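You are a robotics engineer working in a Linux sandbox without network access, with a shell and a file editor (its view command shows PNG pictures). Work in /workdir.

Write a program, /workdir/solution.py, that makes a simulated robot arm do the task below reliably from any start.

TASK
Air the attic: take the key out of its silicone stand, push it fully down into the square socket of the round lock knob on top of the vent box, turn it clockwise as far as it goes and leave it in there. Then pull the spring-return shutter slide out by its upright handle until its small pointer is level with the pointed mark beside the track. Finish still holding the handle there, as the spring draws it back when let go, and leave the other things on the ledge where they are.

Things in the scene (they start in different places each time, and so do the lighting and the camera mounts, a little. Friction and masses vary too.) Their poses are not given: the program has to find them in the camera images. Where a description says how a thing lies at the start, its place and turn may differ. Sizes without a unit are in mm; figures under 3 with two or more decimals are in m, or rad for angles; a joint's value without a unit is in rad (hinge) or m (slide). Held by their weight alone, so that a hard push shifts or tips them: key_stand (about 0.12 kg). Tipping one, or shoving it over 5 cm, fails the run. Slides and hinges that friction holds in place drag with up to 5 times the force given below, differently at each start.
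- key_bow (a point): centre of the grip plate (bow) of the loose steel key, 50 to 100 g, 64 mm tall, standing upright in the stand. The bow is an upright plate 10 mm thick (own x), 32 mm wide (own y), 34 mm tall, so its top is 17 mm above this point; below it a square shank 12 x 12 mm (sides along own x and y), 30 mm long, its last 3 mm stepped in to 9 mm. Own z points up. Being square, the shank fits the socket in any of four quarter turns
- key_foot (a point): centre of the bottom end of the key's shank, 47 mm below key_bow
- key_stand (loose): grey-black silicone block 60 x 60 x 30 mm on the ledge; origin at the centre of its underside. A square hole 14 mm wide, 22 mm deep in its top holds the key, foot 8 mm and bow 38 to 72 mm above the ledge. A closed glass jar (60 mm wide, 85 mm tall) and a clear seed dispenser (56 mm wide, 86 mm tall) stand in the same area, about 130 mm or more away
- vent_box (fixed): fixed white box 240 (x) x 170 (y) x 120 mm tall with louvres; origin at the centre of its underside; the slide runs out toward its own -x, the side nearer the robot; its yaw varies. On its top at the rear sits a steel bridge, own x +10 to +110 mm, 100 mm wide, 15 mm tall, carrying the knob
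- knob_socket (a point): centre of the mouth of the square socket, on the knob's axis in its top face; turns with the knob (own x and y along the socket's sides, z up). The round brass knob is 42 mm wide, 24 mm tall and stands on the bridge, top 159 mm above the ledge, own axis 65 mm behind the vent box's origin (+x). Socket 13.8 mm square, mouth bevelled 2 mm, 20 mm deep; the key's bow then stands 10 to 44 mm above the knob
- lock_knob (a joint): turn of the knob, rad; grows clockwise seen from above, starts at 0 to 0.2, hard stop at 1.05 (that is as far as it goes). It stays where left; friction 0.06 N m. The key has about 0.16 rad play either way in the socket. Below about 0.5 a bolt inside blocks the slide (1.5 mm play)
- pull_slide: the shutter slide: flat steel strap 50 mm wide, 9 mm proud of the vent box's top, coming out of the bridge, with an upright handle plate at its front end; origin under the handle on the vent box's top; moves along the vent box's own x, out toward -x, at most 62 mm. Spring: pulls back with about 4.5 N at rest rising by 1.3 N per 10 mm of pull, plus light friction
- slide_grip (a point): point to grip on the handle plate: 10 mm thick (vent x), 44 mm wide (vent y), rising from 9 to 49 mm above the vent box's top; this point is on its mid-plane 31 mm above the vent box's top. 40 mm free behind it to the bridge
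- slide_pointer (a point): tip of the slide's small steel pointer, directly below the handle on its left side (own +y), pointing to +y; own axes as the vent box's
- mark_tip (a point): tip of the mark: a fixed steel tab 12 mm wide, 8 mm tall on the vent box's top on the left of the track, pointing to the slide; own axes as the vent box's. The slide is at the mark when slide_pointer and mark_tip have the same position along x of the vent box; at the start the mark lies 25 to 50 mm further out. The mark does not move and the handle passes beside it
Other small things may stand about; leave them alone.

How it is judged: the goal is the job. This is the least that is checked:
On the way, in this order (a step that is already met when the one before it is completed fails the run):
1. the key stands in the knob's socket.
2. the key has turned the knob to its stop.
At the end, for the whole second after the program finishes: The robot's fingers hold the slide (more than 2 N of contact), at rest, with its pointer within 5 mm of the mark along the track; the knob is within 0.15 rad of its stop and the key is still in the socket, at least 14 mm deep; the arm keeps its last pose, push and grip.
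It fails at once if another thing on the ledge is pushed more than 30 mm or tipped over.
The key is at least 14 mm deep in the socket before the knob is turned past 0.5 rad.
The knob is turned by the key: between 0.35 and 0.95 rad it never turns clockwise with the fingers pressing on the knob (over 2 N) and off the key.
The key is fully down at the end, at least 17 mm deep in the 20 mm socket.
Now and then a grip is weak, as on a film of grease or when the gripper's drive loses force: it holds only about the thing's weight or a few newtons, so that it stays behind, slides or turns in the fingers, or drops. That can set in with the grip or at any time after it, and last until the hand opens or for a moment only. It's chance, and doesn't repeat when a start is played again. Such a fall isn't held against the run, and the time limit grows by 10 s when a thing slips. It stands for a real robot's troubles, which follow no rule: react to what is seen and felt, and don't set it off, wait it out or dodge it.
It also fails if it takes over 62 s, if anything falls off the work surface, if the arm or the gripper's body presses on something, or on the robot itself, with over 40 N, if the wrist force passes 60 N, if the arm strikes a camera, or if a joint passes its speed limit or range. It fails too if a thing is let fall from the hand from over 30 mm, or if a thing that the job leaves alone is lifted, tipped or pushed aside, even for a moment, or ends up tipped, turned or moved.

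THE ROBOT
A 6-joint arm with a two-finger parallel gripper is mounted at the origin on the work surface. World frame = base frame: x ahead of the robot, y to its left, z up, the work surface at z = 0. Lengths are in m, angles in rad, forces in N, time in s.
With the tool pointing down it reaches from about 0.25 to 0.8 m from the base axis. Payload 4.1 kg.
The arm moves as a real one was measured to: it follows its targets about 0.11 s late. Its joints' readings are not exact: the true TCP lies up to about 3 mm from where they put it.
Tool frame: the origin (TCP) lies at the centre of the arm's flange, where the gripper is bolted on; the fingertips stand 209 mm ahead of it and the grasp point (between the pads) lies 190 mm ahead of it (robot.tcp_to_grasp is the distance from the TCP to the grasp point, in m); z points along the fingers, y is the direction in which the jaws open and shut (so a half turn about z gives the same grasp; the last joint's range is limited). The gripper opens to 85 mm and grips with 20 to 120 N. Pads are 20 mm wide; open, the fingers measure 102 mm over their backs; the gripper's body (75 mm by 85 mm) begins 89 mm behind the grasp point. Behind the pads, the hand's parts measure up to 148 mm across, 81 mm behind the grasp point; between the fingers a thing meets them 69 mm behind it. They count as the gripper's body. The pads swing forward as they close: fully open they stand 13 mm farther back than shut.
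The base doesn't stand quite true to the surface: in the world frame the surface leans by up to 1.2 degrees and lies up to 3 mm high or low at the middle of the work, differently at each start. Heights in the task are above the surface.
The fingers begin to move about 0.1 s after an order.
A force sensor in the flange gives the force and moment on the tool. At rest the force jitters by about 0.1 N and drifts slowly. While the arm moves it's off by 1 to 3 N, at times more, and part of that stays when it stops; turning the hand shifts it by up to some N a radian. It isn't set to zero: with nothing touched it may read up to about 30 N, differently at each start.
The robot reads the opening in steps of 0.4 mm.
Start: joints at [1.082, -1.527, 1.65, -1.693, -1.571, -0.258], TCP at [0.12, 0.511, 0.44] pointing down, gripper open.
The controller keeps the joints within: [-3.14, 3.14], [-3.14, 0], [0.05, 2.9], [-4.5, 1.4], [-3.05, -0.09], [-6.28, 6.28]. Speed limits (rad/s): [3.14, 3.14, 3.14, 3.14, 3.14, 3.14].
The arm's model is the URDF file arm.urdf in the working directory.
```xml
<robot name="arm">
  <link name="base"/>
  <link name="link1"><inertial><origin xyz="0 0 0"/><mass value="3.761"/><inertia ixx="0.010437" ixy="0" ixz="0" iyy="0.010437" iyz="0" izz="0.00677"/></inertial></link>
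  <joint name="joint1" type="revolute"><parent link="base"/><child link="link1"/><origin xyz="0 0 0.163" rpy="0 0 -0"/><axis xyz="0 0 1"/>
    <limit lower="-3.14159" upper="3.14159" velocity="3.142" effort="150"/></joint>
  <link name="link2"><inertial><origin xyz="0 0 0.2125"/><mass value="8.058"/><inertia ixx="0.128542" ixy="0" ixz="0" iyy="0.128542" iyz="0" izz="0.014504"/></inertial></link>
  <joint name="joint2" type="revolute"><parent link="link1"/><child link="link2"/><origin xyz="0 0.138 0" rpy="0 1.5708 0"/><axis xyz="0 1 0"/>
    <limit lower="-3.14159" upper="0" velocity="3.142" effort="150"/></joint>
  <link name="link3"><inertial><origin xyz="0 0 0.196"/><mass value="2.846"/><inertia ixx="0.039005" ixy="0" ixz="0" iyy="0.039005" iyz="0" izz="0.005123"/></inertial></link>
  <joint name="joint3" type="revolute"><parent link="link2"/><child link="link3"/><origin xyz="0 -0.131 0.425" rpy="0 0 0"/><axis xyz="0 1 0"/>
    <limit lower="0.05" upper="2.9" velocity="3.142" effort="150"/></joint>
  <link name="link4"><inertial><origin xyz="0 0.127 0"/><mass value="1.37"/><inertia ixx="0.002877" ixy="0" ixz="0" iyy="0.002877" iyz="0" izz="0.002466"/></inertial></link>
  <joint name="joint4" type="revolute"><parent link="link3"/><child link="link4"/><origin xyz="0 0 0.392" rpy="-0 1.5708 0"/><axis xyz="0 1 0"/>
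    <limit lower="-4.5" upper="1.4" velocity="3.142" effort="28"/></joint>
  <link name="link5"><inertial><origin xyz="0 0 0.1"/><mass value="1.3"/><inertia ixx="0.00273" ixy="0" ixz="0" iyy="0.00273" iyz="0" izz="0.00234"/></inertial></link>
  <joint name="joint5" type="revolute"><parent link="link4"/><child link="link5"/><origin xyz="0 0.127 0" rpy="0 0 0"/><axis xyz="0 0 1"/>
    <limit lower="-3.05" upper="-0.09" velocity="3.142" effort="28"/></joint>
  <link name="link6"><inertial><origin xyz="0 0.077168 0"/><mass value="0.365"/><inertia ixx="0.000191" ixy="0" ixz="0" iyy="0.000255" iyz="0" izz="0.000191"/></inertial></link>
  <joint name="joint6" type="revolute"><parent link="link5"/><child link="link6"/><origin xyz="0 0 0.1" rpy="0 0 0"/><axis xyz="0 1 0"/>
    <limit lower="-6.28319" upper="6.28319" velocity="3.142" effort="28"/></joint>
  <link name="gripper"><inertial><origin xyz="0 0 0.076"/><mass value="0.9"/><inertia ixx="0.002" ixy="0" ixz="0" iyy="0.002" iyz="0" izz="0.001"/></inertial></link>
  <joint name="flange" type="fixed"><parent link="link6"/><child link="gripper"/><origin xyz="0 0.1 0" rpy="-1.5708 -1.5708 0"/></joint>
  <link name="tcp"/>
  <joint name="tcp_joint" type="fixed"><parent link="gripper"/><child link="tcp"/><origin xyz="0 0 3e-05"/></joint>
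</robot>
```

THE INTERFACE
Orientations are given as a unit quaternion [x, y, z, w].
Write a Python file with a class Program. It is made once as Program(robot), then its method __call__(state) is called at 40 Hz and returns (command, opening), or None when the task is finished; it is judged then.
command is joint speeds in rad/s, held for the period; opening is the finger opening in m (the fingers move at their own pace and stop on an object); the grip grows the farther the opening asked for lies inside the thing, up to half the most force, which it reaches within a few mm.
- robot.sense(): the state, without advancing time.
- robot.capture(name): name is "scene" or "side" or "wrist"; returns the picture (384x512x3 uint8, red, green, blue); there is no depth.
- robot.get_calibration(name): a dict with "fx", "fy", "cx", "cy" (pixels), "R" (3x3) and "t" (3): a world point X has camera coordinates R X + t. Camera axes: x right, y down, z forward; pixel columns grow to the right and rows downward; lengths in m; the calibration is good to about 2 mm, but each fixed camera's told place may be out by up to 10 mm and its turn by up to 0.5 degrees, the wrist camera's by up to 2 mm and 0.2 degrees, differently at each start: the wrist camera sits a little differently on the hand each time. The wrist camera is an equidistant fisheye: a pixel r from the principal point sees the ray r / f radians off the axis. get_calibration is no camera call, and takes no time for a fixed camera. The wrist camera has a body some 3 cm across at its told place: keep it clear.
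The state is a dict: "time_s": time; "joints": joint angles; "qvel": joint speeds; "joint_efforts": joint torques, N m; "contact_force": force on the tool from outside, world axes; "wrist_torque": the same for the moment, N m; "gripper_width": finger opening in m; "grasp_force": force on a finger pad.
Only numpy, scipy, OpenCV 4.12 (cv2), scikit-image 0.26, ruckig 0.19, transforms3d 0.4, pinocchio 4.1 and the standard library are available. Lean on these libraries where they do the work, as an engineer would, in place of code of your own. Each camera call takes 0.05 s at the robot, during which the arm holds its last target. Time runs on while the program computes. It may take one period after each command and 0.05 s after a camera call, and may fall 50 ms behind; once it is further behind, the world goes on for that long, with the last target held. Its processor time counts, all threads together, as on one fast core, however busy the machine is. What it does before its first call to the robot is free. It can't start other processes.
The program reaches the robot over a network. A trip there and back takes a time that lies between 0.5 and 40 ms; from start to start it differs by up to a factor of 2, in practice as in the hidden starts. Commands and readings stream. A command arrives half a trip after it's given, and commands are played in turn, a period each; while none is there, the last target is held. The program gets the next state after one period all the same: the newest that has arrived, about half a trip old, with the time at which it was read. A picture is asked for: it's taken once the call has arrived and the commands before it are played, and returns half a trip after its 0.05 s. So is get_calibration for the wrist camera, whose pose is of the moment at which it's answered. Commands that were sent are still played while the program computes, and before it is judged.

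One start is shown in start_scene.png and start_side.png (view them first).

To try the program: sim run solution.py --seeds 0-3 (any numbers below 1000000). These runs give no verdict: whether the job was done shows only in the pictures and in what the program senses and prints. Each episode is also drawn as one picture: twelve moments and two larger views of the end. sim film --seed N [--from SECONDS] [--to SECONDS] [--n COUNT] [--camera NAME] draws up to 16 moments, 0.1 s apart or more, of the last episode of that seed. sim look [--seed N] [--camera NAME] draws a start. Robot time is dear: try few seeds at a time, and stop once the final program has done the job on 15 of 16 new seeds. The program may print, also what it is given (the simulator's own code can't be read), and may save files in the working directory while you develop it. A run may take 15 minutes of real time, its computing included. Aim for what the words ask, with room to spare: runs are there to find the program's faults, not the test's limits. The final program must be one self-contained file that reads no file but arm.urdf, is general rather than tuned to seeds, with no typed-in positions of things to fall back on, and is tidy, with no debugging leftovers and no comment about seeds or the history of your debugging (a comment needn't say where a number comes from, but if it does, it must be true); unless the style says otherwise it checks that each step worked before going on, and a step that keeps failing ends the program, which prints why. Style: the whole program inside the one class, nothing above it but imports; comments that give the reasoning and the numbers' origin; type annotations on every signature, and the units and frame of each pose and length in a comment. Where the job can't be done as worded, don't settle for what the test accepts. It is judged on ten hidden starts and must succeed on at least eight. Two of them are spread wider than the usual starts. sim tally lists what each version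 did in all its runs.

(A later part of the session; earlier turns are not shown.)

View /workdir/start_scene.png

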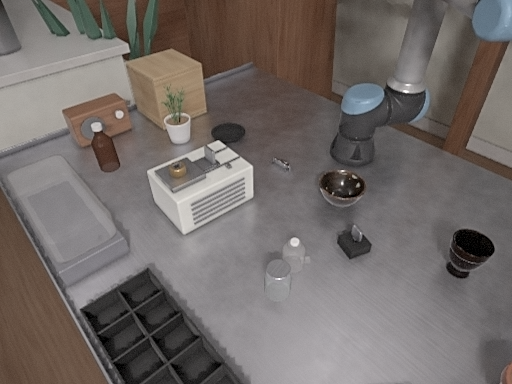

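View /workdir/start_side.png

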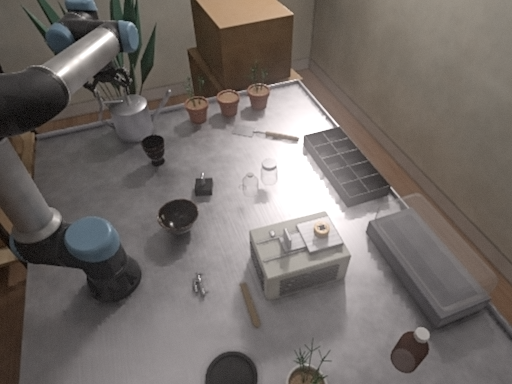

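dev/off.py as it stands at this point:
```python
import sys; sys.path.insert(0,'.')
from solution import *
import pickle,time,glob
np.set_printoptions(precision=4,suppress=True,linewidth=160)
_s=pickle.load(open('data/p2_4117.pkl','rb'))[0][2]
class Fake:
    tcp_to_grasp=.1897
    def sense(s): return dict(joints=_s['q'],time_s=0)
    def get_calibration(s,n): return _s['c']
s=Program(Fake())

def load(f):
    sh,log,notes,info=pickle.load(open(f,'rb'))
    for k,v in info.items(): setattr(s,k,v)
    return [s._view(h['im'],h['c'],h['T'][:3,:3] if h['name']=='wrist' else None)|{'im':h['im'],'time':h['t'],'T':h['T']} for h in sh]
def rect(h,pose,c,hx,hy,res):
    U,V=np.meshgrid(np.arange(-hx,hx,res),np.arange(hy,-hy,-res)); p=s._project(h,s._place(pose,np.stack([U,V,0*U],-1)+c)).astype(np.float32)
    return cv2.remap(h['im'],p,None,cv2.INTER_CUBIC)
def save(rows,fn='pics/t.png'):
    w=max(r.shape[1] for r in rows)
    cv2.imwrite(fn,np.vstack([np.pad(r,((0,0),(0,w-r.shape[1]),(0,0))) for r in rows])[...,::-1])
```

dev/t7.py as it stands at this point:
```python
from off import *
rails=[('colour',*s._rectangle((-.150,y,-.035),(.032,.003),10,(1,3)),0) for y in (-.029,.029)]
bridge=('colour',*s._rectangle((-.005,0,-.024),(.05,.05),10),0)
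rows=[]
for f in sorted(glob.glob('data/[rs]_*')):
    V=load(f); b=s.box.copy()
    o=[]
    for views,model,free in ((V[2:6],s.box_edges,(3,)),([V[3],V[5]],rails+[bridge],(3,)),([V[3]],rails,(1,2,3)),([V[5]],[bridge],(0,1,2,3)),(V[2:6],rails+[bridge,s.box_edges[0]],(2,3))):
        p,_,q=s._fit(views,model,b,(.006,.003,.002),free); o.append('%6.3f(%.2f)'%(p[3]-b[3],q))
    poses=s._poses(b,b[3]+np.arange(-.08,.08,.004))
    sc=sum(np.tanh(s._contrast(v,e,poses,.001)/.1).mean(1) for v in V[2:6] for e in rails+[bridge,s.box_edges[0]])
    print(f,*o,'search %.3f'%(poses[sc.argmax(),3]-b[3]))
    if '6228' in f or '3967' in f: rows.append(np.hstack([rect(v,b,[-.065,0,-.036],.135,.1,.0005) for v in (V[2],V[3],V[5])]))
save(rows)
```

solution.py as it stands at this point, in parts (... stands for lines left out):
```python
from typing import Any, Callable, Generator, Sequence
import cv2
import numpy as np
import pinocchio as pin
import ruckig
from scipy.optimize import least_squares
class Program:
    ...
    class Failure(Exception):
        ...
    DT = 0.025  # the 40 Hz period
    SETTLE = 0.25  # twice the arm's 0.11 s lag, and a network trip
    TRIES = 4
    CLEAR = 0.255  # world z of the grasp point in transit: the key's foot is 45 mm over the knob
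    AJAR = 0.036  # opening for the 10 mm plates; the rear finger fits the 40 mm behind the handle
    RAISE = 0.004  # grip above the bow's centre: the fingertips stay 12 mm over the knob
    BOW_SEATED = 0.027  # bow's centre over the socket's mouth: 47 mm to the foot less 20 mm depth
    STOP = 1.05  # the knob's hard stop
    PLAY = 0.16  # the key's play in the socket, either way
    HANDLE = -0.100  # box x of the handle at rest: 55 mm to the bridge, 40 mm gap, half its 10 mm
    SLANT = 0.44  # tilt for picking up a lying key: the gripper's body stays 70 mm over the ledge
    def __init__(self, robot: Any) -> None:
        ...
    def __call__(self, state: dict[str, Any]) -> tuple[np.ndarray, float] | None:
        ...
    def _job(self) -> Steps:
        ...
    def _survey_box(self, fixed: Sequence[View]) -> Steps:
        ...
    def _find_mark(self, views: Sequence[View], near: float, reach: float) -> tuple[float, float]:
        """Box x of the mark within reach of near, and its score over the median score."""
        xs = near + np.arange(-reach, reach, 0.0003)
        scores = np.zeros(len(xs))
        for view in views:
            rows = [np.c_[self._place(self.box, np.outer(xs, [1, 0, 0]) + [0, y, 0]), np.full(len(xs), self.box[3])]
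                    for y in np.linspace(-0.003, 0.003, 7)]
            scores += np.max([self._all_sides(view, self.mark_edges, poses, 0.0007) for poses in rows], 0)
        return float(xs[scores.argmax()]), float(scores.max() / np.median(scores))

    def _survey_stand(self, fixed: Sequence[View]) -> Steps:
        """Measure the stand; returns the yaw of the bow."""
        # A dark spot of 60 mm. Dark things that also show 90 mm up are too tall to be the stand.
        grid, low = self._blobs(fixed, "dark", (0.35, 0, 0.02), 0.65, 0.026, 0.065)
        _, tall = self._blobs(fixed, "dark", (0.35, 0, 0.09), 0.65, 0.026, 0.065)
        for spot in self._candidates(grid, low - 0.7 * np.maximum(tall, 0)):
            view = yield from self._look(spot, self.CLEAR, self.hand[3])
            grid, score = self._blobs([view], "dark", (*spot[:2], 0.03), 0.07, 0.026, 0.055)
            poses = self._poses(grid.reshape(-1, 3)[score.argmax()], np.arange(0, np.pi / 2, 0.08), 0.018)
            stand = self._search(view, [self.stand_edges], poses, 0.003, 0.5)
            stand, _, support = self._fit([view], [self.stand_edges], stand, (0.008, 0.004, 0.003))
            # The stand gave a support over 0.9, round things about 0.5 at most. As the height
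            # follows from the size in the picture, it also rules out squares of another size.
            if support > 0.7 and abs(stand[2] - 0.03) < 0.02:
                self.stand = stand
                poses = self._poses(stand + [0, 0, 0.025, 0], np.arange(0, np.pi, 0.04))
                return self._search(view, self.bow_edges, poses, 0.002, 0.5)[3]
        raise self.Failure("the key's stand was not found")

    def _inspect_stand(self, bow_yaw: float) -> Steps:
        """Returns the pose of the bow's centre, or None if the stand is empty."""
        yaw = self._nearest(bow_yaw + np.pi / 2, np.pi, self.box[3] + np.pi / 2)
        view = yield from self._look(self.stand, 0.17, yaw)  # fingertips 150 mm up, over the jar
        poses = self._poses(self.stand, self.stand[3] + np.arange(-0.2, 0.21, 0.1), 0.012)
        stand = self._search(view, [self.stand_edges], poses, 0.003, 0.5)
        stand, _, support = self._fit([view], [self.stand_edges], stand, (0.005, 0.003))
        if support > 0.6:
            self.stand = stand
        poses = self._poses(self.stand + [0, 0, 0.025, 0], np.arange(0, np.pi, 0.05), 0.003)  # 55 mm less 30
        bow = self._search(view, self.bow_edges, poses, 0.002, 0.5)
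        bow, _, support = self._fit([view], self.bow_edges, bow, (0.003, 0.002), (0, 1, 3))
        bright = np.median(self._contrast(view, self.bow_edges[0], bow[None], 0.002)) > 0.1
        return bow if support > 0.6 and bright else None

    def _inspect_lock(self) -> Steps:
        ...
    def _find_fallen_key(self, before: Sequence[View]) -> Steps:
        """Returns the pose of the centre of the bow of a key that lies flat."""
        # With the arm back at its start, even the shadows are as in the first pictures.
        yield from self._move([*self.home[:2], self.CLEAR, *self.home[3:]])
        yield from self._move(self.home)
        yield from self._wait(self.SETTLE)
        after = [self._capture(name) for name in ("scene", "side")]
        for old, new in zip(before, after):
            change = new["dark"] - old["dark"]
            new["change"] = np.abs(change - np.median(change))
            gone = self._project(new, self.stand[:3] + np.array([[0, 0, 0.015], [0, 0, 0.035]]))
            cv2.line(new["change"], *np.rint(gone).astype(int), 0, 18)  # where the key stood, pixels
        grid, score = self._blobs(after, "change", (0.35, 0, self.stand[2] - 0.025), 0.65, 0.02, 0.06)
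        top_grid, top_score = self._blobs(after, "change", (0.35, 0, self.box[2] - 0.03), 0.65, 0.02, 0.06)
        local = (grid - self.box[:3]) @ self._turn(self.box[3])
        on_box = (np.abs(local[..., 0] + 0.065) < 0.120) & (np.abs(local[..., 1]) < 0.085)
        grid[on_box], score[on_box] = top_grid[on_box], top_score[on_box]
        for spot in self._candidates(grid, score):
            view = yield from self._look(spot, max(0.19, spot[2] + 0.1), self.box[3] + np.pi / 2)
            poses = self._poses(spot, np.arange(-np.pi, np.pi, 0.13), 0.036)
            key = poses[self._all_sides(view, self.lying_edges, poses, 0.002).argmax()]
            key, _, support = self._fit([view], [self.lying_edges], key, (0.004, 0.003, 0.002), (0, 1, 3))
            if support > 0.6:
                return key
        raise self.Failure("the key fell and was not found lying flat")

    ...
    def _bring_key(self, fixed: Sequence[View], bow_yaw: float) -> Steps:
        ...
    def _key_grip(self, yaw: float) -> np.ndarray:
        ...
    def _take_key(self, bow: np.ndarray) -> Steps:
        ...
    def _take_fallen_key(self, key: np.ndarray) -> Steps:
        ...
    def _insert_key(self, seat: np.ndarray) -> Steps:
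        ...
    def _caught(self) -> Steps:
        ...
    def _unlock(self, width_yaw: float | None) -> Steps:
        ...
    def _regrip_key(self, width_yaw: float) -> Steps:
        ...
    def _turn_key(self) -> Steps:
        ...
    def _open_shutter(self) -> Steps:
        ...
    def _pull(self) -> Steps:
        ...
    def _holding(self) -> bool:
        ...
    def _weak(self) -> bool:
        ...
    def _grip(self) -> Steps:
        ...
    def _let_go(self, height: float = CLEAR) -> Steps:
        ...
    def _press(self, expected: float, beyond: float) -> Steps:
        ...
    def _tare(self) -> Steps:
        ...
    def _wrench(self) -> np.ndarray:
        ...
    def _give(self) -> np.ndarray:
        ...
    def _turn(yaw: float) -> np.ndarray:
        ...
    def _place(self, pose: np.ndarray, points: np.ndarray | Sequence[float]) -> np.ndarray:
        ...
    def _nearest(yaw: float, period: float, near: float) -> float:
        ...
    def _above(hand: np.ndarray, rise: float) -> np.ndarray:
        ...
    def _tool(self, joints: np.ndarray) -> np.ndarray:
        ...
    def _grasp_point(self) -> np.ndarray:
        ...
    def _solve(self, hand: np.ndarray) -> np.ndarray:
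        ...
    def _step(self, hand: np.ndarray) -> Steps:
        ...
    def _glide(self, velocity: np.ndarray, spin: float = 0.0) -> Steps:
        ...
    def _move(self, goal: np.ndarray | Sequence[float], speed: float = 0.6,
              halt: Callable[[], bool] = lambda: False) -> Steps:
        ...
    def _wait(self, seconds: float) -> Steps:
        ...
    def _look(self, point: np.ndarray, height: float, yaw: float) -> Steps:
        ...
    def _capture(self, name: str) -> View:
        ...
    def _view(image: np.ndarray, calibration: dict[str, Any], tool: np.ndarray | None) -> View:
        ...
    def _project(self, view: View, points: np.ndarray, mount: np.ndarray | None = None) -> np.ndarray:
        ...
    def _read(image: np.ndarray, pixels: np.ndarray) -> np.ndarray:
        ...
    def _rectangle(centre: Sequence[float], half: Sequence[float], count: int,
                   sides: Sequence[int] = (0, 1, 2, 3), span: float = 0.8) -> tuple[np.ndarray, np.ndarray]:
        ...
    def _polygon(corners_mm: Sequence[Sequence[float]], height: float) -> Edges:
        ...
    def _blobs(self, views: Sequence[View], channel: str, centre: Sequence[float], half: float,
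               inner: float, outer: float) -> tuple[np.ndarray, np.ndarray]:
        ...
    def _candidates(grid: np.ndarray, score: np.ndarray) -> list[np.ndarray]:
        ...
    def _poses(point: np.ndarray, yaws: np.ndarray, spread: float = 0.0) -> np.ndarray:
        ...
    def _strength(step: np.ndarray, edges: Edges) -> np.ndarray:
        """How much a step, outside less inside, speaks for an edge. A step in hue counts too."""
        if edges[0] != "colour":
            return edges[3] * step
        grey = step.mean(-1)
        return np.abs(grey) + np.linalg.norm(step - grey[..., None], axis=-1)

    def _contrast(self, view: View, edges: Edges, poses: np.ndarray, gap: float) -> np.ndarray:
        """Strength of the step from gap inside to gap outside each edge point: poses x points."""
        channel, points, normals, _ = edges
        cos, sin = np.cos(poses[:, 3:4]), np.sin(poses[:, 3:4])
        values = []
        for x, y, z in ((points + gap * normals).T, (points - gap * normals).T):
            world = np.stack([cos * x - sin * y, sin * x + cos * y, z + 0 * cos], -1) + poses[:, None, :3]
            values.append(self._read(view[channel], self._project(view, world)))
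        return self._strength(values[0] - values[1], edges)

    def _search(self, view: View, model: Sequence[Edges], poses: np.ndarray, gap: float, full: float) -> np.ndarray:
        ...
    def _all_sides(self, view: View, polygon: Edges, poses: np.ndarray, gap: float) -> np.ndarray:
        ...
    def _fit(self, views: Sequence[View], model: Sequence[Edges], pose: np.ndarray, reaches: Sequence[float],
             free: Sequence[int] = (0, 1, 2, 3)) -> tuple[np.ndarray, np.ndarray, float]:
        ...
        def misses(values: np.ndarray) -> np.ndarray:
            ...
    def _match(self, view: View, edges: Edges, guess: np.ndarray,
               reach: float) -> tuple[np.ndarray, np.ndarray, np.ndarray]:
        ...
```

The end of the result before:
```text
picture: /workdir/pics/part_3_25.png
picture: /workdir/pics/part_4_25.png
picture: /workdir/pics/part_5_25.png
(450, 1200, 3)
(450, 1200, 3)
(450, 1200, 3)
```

```bash
cd /workdir; python3 -c "
import cv2,numpy as np
a=cv2.imread('pics/part_3_25.png');b=cv2.imread('pics/part_4_25.png');c=cv2.imread('pics/part_5_25.png')
z=lambda i,u,v,r,g=1: cv2.resize(np.clip(i[v-r:v+r,u-r:u+r]*float(g),0,255).astype('uint8'),(600,600),interpolation=cv2.INTER_CUBIC)
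cv2.imwrite('pics/t.png',np.vstack([a,np.hstack([z(a,330,275,70),z(a,930,275,70,2)]),np.hstack([z(b,820,190,50),z(c,950,250,50)])]))"
```

View /workdir/pics/t.png

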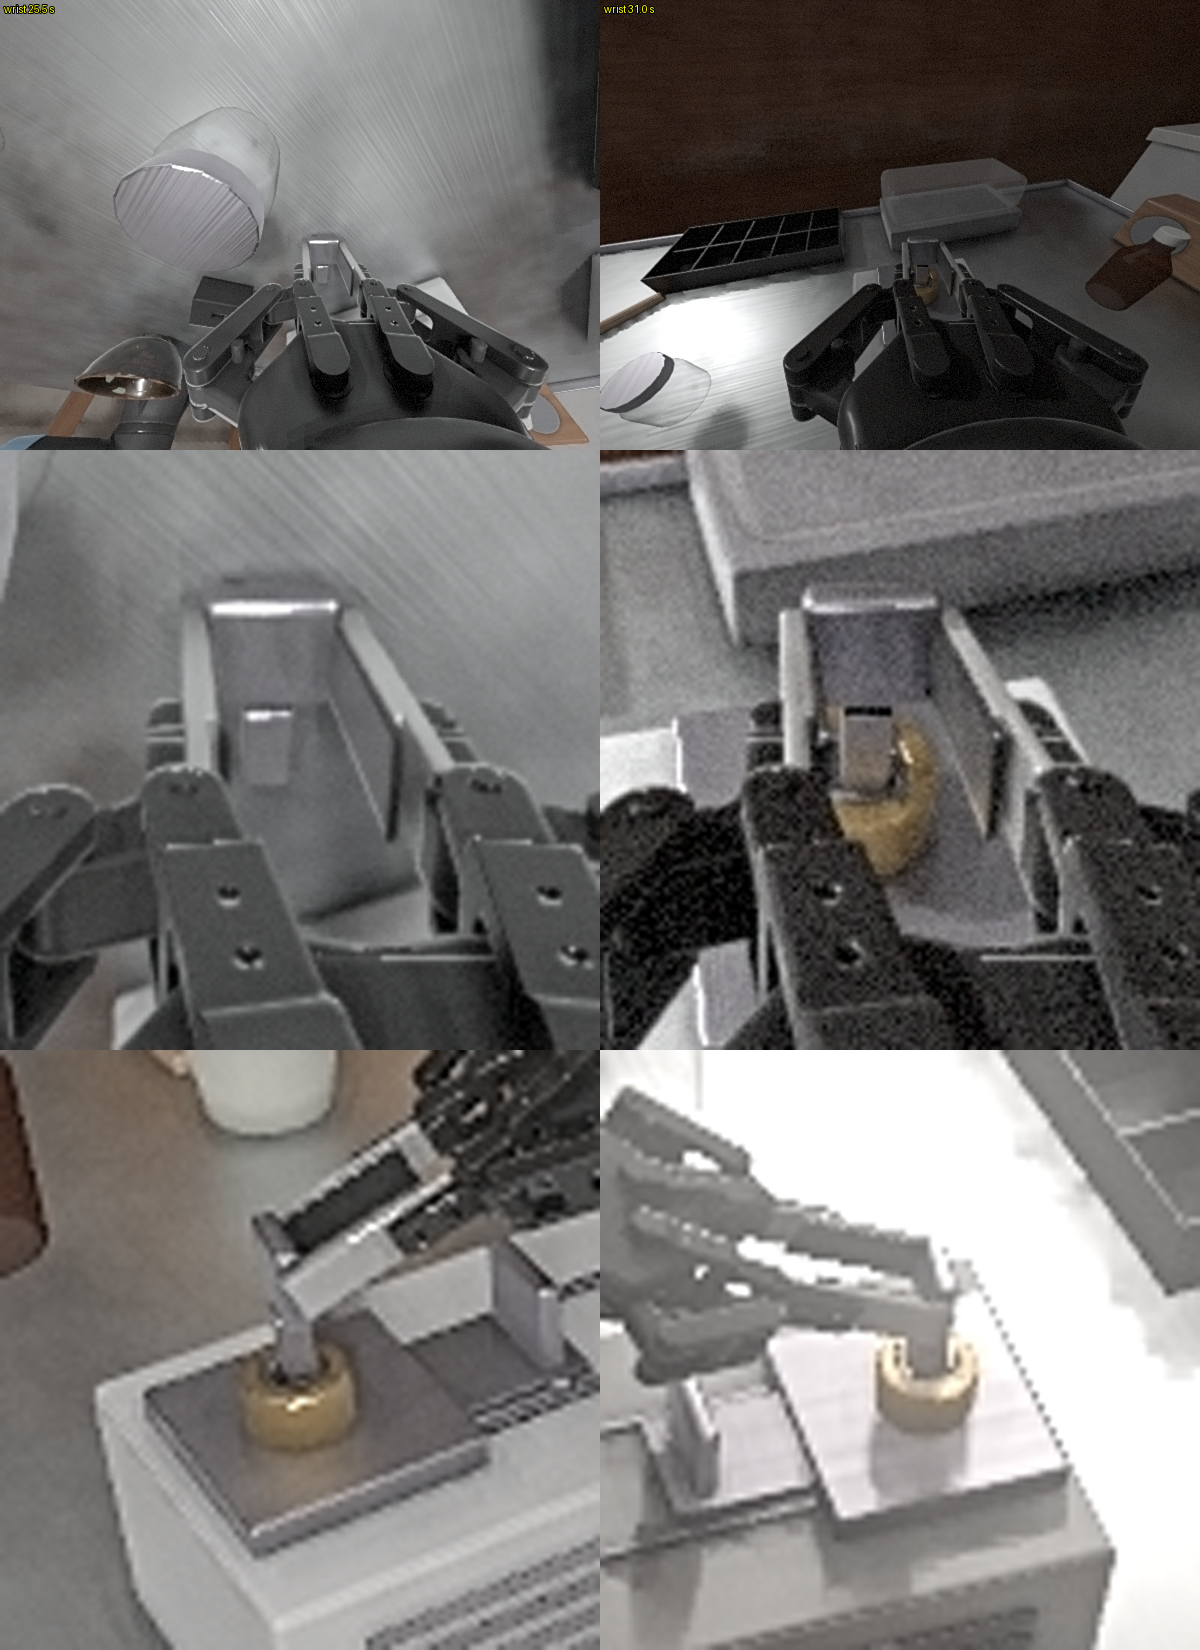

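```bash
cd /workdir; cat > dev/t9.py <<'E'
from off import *
def sides(view,poly,poses,gap,full,coh):
    ch,P,N,_=poly; cos,sin=np.cos(poses[:,3:4]),np.sin(poses[:,3:4]); val=[]
    for g in (gap,-gap,3*gap,-3*gap):
        x,y,z=(P+g*N).T; val.append(s._read(view[ch],s._project(view,np.stack([cos*x-sin*y,sin*x+cos*y,z+0*cos],-1)+poses[:,None,:3])))
    d=val[0]-val[1]
    if coh==2: d=1.5*d-.5*(val[2]-val[3])
    if coh: d=np.tanh(d/full).reshape(len(poses),-1,8,3).mean(2); t=s._strength(d,poly)
    else: t=np.tanh(s._strength(d,poly)/full).reshape(len(poses),-1,8).mean(-1)
    return np.exp(np.log(t+.05).mean(-1))
def find(views,near,ys,gap,full,coh):
    xs=near+np.arange(-.006,.006,.0003); sc=0
    for v in views: sc=sc+np.max([sides(v,s.mark_edges,np.c_[s._place(s.box,np.outer(xs,[1,0,0])+[0,y,0]),np.full(len(xs),s.box[3])],gap,full,coh) for y in ys],0)
    k=sc.argmax(); far=np.abs(xs-xs[k])>.002
    return xs[k],sc[k]/sc[far].max()
T=[];R=[]
y1=np.linspace(-.0015,.0015,5); y3=np.linspace(-.003,.003,7)
for f in sorted(glob.glob('data/[rs]_*')):
    V=load(f)
    if s.mark is None: continue
    s.box[3]=s._fit(V[4:6],[s.bridge_edges],s.box,(.005,.003,.002))[0][3]; m=s.mark
    r=[find([V[3]],m,*a) for a in ((y3,.0007,.15,0),(y1,.0007,.15,0),(y1,.0007,.15,1),(y1,.0007,.15,2),(y3,.0007,.15,2),(y1,.0007,.06,2))]
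    print(f,'  '.join('%5.1f(%.2f)'%((x-m)*1e3,q) for x,q in r)); R.append([q for x,q in r])
    im=rect(V[3],s.box,[r[3][0],.042,-.031],.018,.022,.00015)
    for d in (-.006,.006): x=int((d+.018)/.00015); cv2.line(im,(x,0),(x,35),(255,0,0))
    cv2.line(im,(120,215),(120,240),(255,0,0));cv2.putText(im,f[-10:-4],(3,285),0,.6,(0,255,0),2);T.append(im[:290,:240])
print(np.min(R,0),np.mean(R,0))
while len(T)%8: T.append(T[0]*0)
save([np.hstack(T[i:i+8]) for i in range(0,len(T),8)])
E
python3 dev/t9.py; python3 - <<'E'
import glob,pickle
for f in glob.glob('/workdir/data/s_*'):
    sh,log,notes,info=pickle.load(open(f,'rb'))
    n=[(round(t,1),a) for t,a in notes if a[0]=='fallen']
    if n: print(f,n,[(i,h['name'],round(h['t'],1)) for i,h in enumerate(sh)][8:])
E
```

View /workdir/pics/t.png

```text
data/r_0996.pkl   0.3(1.36)    0.3(1.36)   -0.3(1.17)    0.0(1.27)    0.0(1.27)   -0.3(1.26)
data/r_1223.pkl  -2.4(1.00)   -2.1(1.07)   -2.1(1.07)   -2.4(1.14)   -0.6(1.23)   -2.4(1.18)
data/r_1376.pkl   0.0(1.37)    0.0(1.49)    0.3(1.49)    0.3(1.32)    0.3(1.46)    0.9(1.14)
data/r_1830.pkl   0.0(1.12)    0.3(1.08)    0.0(1.17)   -0.3(1.41)   -0.3(1.29)   -0.3(1.28)
data/r_1872.pkl  -0.3(1.57)   -0.3(1.57)   -0.3(1.66)    0.0(1.37)    0.0(1.38)   -0.3(1.18)
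data/r_4117.pkl   0.3(1.63)    0.3(1.78)    1.2(1.30)    0.3(1.55)    0.3(1.52)    0.3(1.54)
data/r_6349.pkl  -1.8(1.11)   -1.8(1.34)   -1.8(1.52)   -1.8(1.38)   -1.8(1.42)   -1.8(1.14)
data/r_7133.pkl  -0.6(1.20)   -0.6(1.36)   -0.6(1.40)    0.6(1.53)    0.6(1.47)    0.6(1.26)
data/r_9208.pkl  -0.3(1.24)   -0.3(1.24)    0.0(1.25)    0.0(1.46)    0.0(1.54)    1.5(1.00)
data/r_9944.pkl   0.0(1.33)   -0.3(1.50)    0.0(1.61)    0.0(1.34)    1.2(1.35)    1.2(1.31)
data/r_9971.pkl   0.0(1.15)   -0.3(1.19)   -0.3(1.13)   -0.3(1.10)   -0.3(1.09)    1.5(1.09)
data/s_1909.pkl   0.0(1.25)    0.0(1.24)    0.0(1.28)    0.0(1.20)    0.0(1.19)    0.0(1.14)
data/s_3496.pkl   0.0(1.10)    0.0(1.12)    0.0(1.14)   -1.2(1.12)   -1.2(1.14)   -1.2(1.11)
data/s_3967.pkl   0.0(1.47)    0.0(1.64)   -0.3(1.76)   -0.3(1.61)   -0.3(1.66)   -0.3(1.29)
data/s_5729.pkl   0.0(1.07)    0.0(1.04)    0.0(1.02)    1.2(1.29)    1.2(1.39)    0.6(1.15)
data/s_6228.pkl  -1.5(1.27)   -1.5(1.29)   -2.1(1.35)   -1.2(1.26)   -1.2(1.31)   -2.1(1.12)
data/s_6334.pkl  -2.7(1.08)    0.0(1.00)   -0.9(1.01)    1.2(1.07)    1.2(1.07)   -0.6(1.06)
data/s_6650.pkl   0.0(1.01)   -0.3(1.01)   -0.3(1.29)    0.3(1.30)    0.3(1.30)    0.3(1.06)
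data/s_7455.pkl   0.0(1.17)    0.0(1.14)    0.0(1.17)    0.0(1.12)    0.0(1.12)    0.0(1.08)
data/s_7544.pkl   0.3(1.36)    0.3(1.32)    0.0(1.47)    0.3(1.27)    0.3(1.27)    0.3(1.15)
data/s_7742.pkl   0.0(1.12)    0.0(1.41)    0.0(1.24)    0.6(1.32)    0.0(1.25)    0.9(1.26)
data/s_8072.pkl   0.0(1.16)    0.0(1.26)   -0.3(1.57)    0.0(1.53)    0.0(1.54)   -0.3(1.25)
data/s_9944.pkl   0.0(1.33)    0.0(1.48)    0.3(1.65)    0.3(1.44)    0.3(1.35)    1.5(1.17)
[1.0031 1.0013 1.0109 1.0664 1.0664 1.0013] [1.2374 1.3023 1.3357 1.3216 1.331  1.1851]
/workdir/data/s_6650.pkl [(19.8, ['fallen', array([0.69059236, 0.01547907, 0.00593452, 0.86869728]), 0.75]), (42.4, ['fallen', array([ 0.72801542, -0.2659014 ,  0.00603069,  2.42803183]), 0.9375])] [(8, 'wrist', 13.9), (9, 'wrist', 15.7), (10, 'fixed', 17.4), (11, 'fixed', 17.4), (12, 'wrist', 19.8), (13, 'wrist', 35.7), (14, 'wrist', 37.8), (15, 'fixed', 39.6), (16, 'fixed', 39.6), (17, 'wrist', 42.4)]
/workdir/data/s_7742.pkl [(19.4, ['fallen', array([0.56000484, 0.10425101, 0.00315812, 0.84609562]), 0.9219]), (41.8, ['fallen', array([ 0.73384764, -0.12651688,  0.00351327,  0.06551335]), 0.9062])] [(8, 'wrist', 13.6), (9, 'wrist', 15.4), (10, 'fixed', 17.2), (11, 'fixed', 17.2), (12, 'wrist', 19.4), (13, 'wrist', 35.5), (14, 'wrist', 37.4), (15, 'fixed', 39.2), (16, 'fixed', 39.2), (17, 'wrist', 41.8)]
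/workdir/data/s_5729.pkl [(20.3, ['fallen', array([ 6.08339844e-01, -1.49951268e-03,  5.73919425e-03,  2.48797326e+00]), 0.6875])] [(8, 'wrist', 14.2), (9, 'wrist', 16.3), (10, 'fixed', 18.0), (11, 'fixed', 18.0), (12, 'wrist', 20.3), (13, 'wrist', 28.0), (14, 'wrist', 30.0), (15, 'fixed', 31.7), (16, 'fixed', 31.7)]
```

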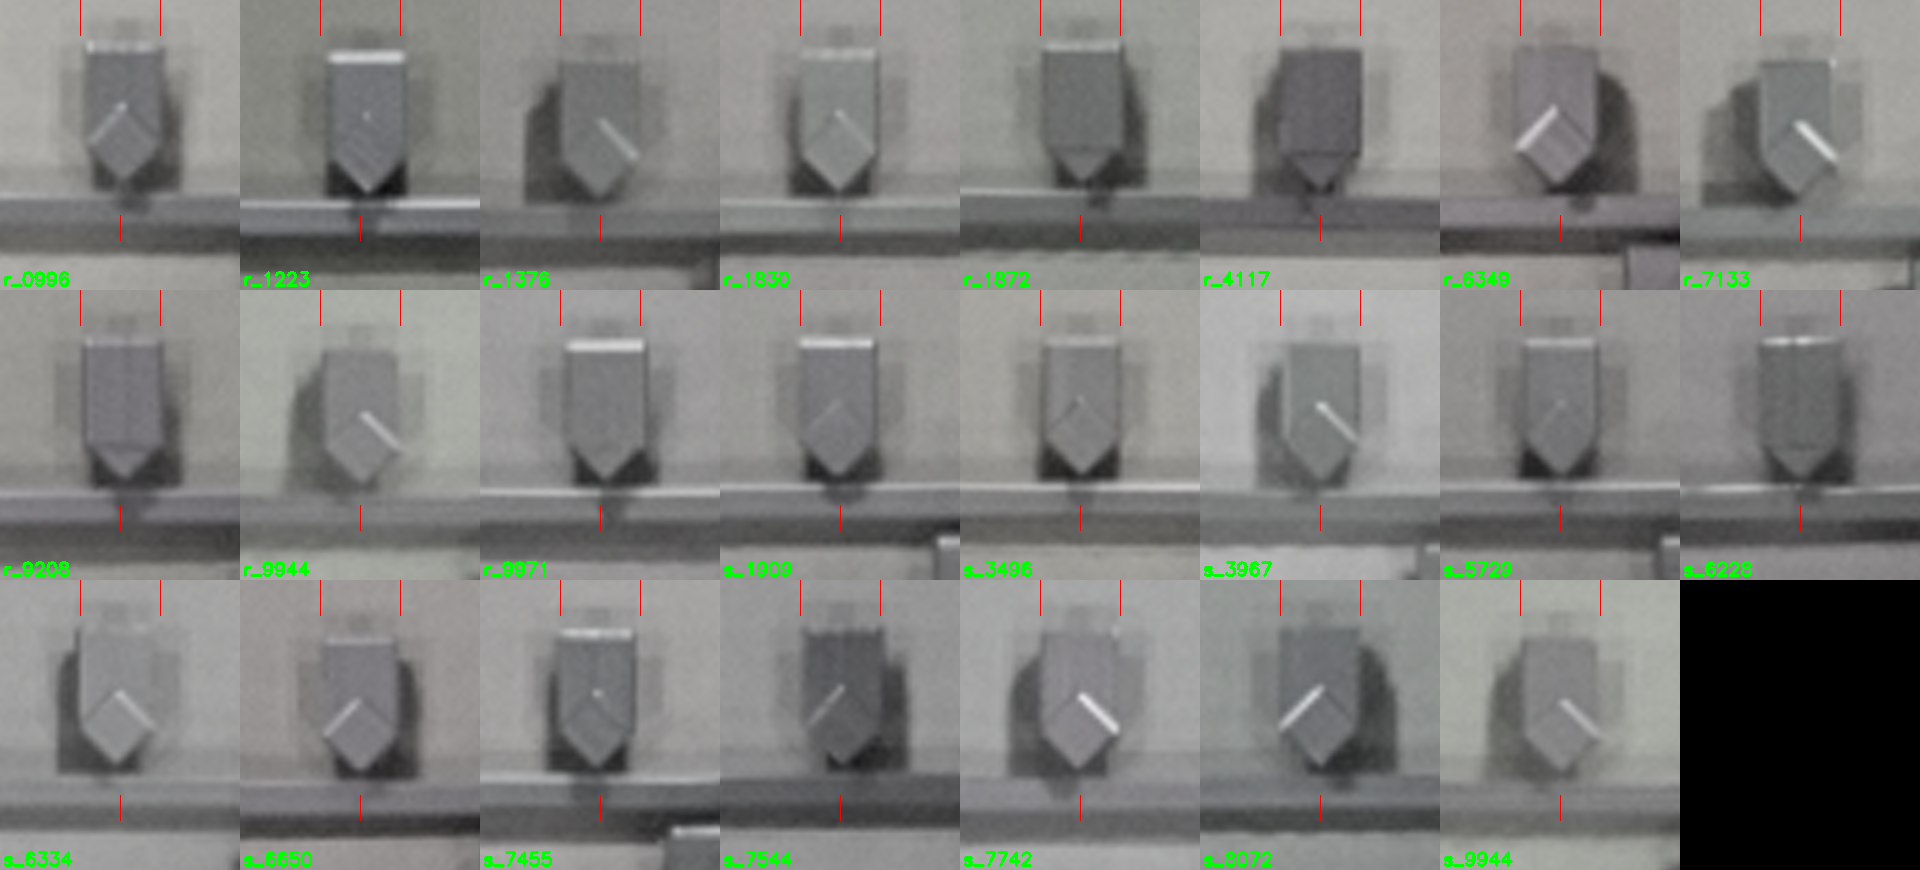

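```bash
cd /workdir; python3 - <<'E'
s=open('solution.py').read()
def rep(a,b):
    global s
    assert s.count(a)==1,(a,s.count(a)); s=s.replace(a,b)
def between(a,b,new):
    global s
    i=s.index(a); j=s.index(b,i); s=s[:i]+new+s[j:]
between("    def _contrast(","    def _fit(",'''    def _steps(self, view: View, edges: Edges, poses: np.ndarray, gap: float) -> np.ndarray:
        """The channel's step from gap inside to gap outside each edge point: poses x points."""
        channel, points, normals, _ = edges
        cos, sin = np.cos(poses[:, 3:4]), np.sin(poses[:, 3:4])
        values = []
        for x, y, z in ((points + gap * normals).T, (points - gap * normals).T):
            world = np.stack([cos * x - sin * y, sin * x + cos * y, z + 0 * cos], -1) + poses[:, None, :3]
            values.append(self._read(view[channel], self._project(view, world)))
        return values[0] - values[1]

    def _search(self, view: View, model: Sequence[Edges], poses: np.ndarray, gap: float, full: float) -> np.ndarray:
        """The pose that fits best. Steps saturate at full, so that no single glint can win."""
        scores = sum(np.tanh(self._strength(self._steps(view, edges, poses, gap), edges) / full).mean(1)
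                     for edges in model)
        return poses[scores.argmax()]

    def _outline_score(self, steps: np.ndarray, polygon: Edges) -> np.ndarray:
        """Geometric mean, for each pose, of a polygon's sides: a shadow's one strong side loses.

        The steps keep their sign along a side, so that brushed steel's streaks cancel.
        """
        sides = np.tanh(steps / 0.15).reshape(len(steps), -1, 8, 3).mean(2)
        return np.exp(np.log(self._strength(sides, polygon) + 0.05).mean(-1))

''')
between("        scores = np.zeros(len(xs))\n","    def _survey_stand",'''        local = np.stack(np.meshgrid(xs, np.linspace(-0.002, 0.002, 5), 0), -1).reshape(-1, 3)
        poses = np.c_[self._place(self.box, local), np.full(len(local), self.box[3])]
        scores = np.zeros(len(xs))
        for view in views:
            # A soft edge, such as a shadow's, grows threefold over the wider gap and so cancels.
            sharp, wide = (self._steps(view, self.mark_edges, poses, gap) for gap in (0.0007, 0.0021))
            scores += self._outline_score(1.5 * sharp - 0.5 * wide, self.mark_edges).reshape(-1, len(xs)).max(0)
        return float(xs[scores.argmax()]), float(scores.max() / np.median(scores))

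''')
rep("np.median(self._contrast(view, self.bow_edges[0], bow[None], 0.002)) > 0.1\n        return bow if support > 0.6 and bright else None",
    "np.median(self._steps(view, self.bow_edges[0], bow[None], 0.002))\n        return bow if support > 0.5 and bright > 0.25 else None  # bright: 0.6 or more, 0.05 if empty")
rep("key = poses[self._all_sides(view, self.lying_edges, poses, 0.002).argmax()]","key = poses[self._outline_score(self._steps(view, self.lying_edges, poses, 0.002), self.lying_edges).argmax()]")
open('solution.py','w').write(s)
E
cat > dev/t10.py <<'E'
from off import *
T=[]
for f,i,p in (('6650',12,[.69,.015,.006]),('6650',17,[.728,-.266,.006]),('7742',12,[.56,.104,.003]),('7742',17,[.734,-.127,.0035]),('5729',12,[.608,-.001,.006]),('5729',9,None),('7742',9,None),('6650',9,None),('6650',12,[.62,.02,.006]),('7742',17,[.68,-.127,.0035])):
    V=load(f'data/s_{f}.pkl'); v=V[i]; p=np.array(p if p else s.stand[:3]-[0,0,.025]); t=time.time()
    poses=s._poses(p,np.arange(-np.pi,np.pi,.13),.036); sc=s._outline_score(s._steps(v,s.lying_edges,poses,.002),s.lying_edges); k=poses[sc.argmax()]
    k,_,q=s._fit([v],[s.lying_edges],k,(.004,.003,.002),(0,1,3))
    print(f,i,k,q,sc.max(),s._outline_score(s._steps(v,s.lying_edges,k[None],.0012),s.lying_edges),time.time()-t)
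    im=rect(v,k,[-.015,0,.003],.06,.05,.0003)
    for P in s.lying_edges[1]: cv2.circle(im,(int((P[0]+.075)/.0003),int((.05-P[1])/.0003)),1,(255,0,0),-1)
    T.append(im[:330,:400])
rows=[np.hstack(T[:5]),np.hstack(T[5:])]
for f,a in (('5729',15),('6650',10)):
    V=load(f'data/s_{f}.pkl'); r=[]
    for o,n in zip(V[:2],V[a:a+2]):
        c=n['dark']-o['dark']; r+=[n['im'],np.repeat(np.clip(np.abs(c-np.median(c))*800,0,255).astype('uint8')[...,None],3,2)]
    rows.append(np.hstack(r))
save(rows)
for f in sorted(glob.glob('data/[rs]_*')):
    V=load(f)
    if s.mark is None: continue
    s.box[3]=s._fit(V[4:6],[s.bridge_edges],s.box,(.005,.003,.002))[0][3]
    r=s._find_mark([V[2],V[3],V[5]],-.139,.023); print('%.1f(%.1f)'%((r[0]-s.mark)*1e3,r[1]),'%.1f'%((s._find_mark([V[3]],r[0],.005)[0]-s.mark)*1e3),'%.1f'%((s._find_mark([V[-1]],s.mark,.006)[0]-s.mark)*1e3),end=' | ')
E
python3 dev/t10.py
```

View /workdir/pics/t.png

```text
6650 12 [0.6932 0.0172 0.006  0.8495] 0.8125 0.7114456 [0.5947] 0.834768533706665
6650 17 [ 0.7276 -0.2658  0.006   2.4458] 0.90625 0.8119763 [0.6491] 0.5850808620452881
7742 12 [0.56   0.1043 0.003  0.8507] 0.921875 0.8694359 [0.813] 0.6185717582702637
7742 17 [ 0.7339 -0.1262  0.0035  0.0781] 0.953125 0.7495258 [0.705] 0.5622189044952393
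5729 12 [ 0.6146 -0.0033  0.006  -1.4667] 0.671875 0.43138918 [0.3454] 0.6081411838531494
5729 9 [0.5074 0.2996 0.0059 0.4932] 0.734375 0.58090127 [0.4869] 0.6261584758758545
7742 9 [0.4261 0.1422 0.0035 2.2559] 0.640625 0.6170047 [0.5003] 0.6202290058135986
6650 9 [0.5318 0.1414 0.006  1.7604] 0.71875 0.53200555 [0.449] 0.6070187091827393
6650 12 [ 0.6587 -0.0051  0.006  -3.054 ] 0.5625 0.43228793 [0.317] 0.6022887229919434
7742 17 [ 0.7047 -0.1355  0.0035  3.1628] 0.640625 0.56617653 [0.402] 0.6266796588897705
-2.0(3.4) -0.1 0.3 | -2.6(4.1) -1.9 -0.6 | -1.7(3.3) 0.2 0.6 | -2.0(4.0) -0.4 0.6 | -0.2(4.5) -0.1 -0.9 | 0.3(3.5) 0.4 5.1 | -3.8(4.6) -1.9 -1.2 | 1.0(3.7) 0.5 0.6 | -0.3(4.2) 0.1 -6.0 | -0.2(3.4) 1.4 -2.7 | 0.4(3.8) -0.4 0.9 | 0.0(4.4) -0.2 -1.2 | -2.1(3.5) -1.1 -0.3 | -0.3(3.7) -0.2 0.6 | 0.5(3.8) 1.2 -3.9 | -2.1(3.7) -1.4 -1.8 | -1.2(3.5) 1.3 1.8 | 0.5(4.3) 0.3 6.0 | -1.2(5.0) -0.5 0.0 | 0.0(4.5) 0.1 0.9 | -1.3(3.7) 0.0 0.6 | -0.7(3.7) 0.0 1.8 | 0.3(3.4) 0.4 0.9 |
```

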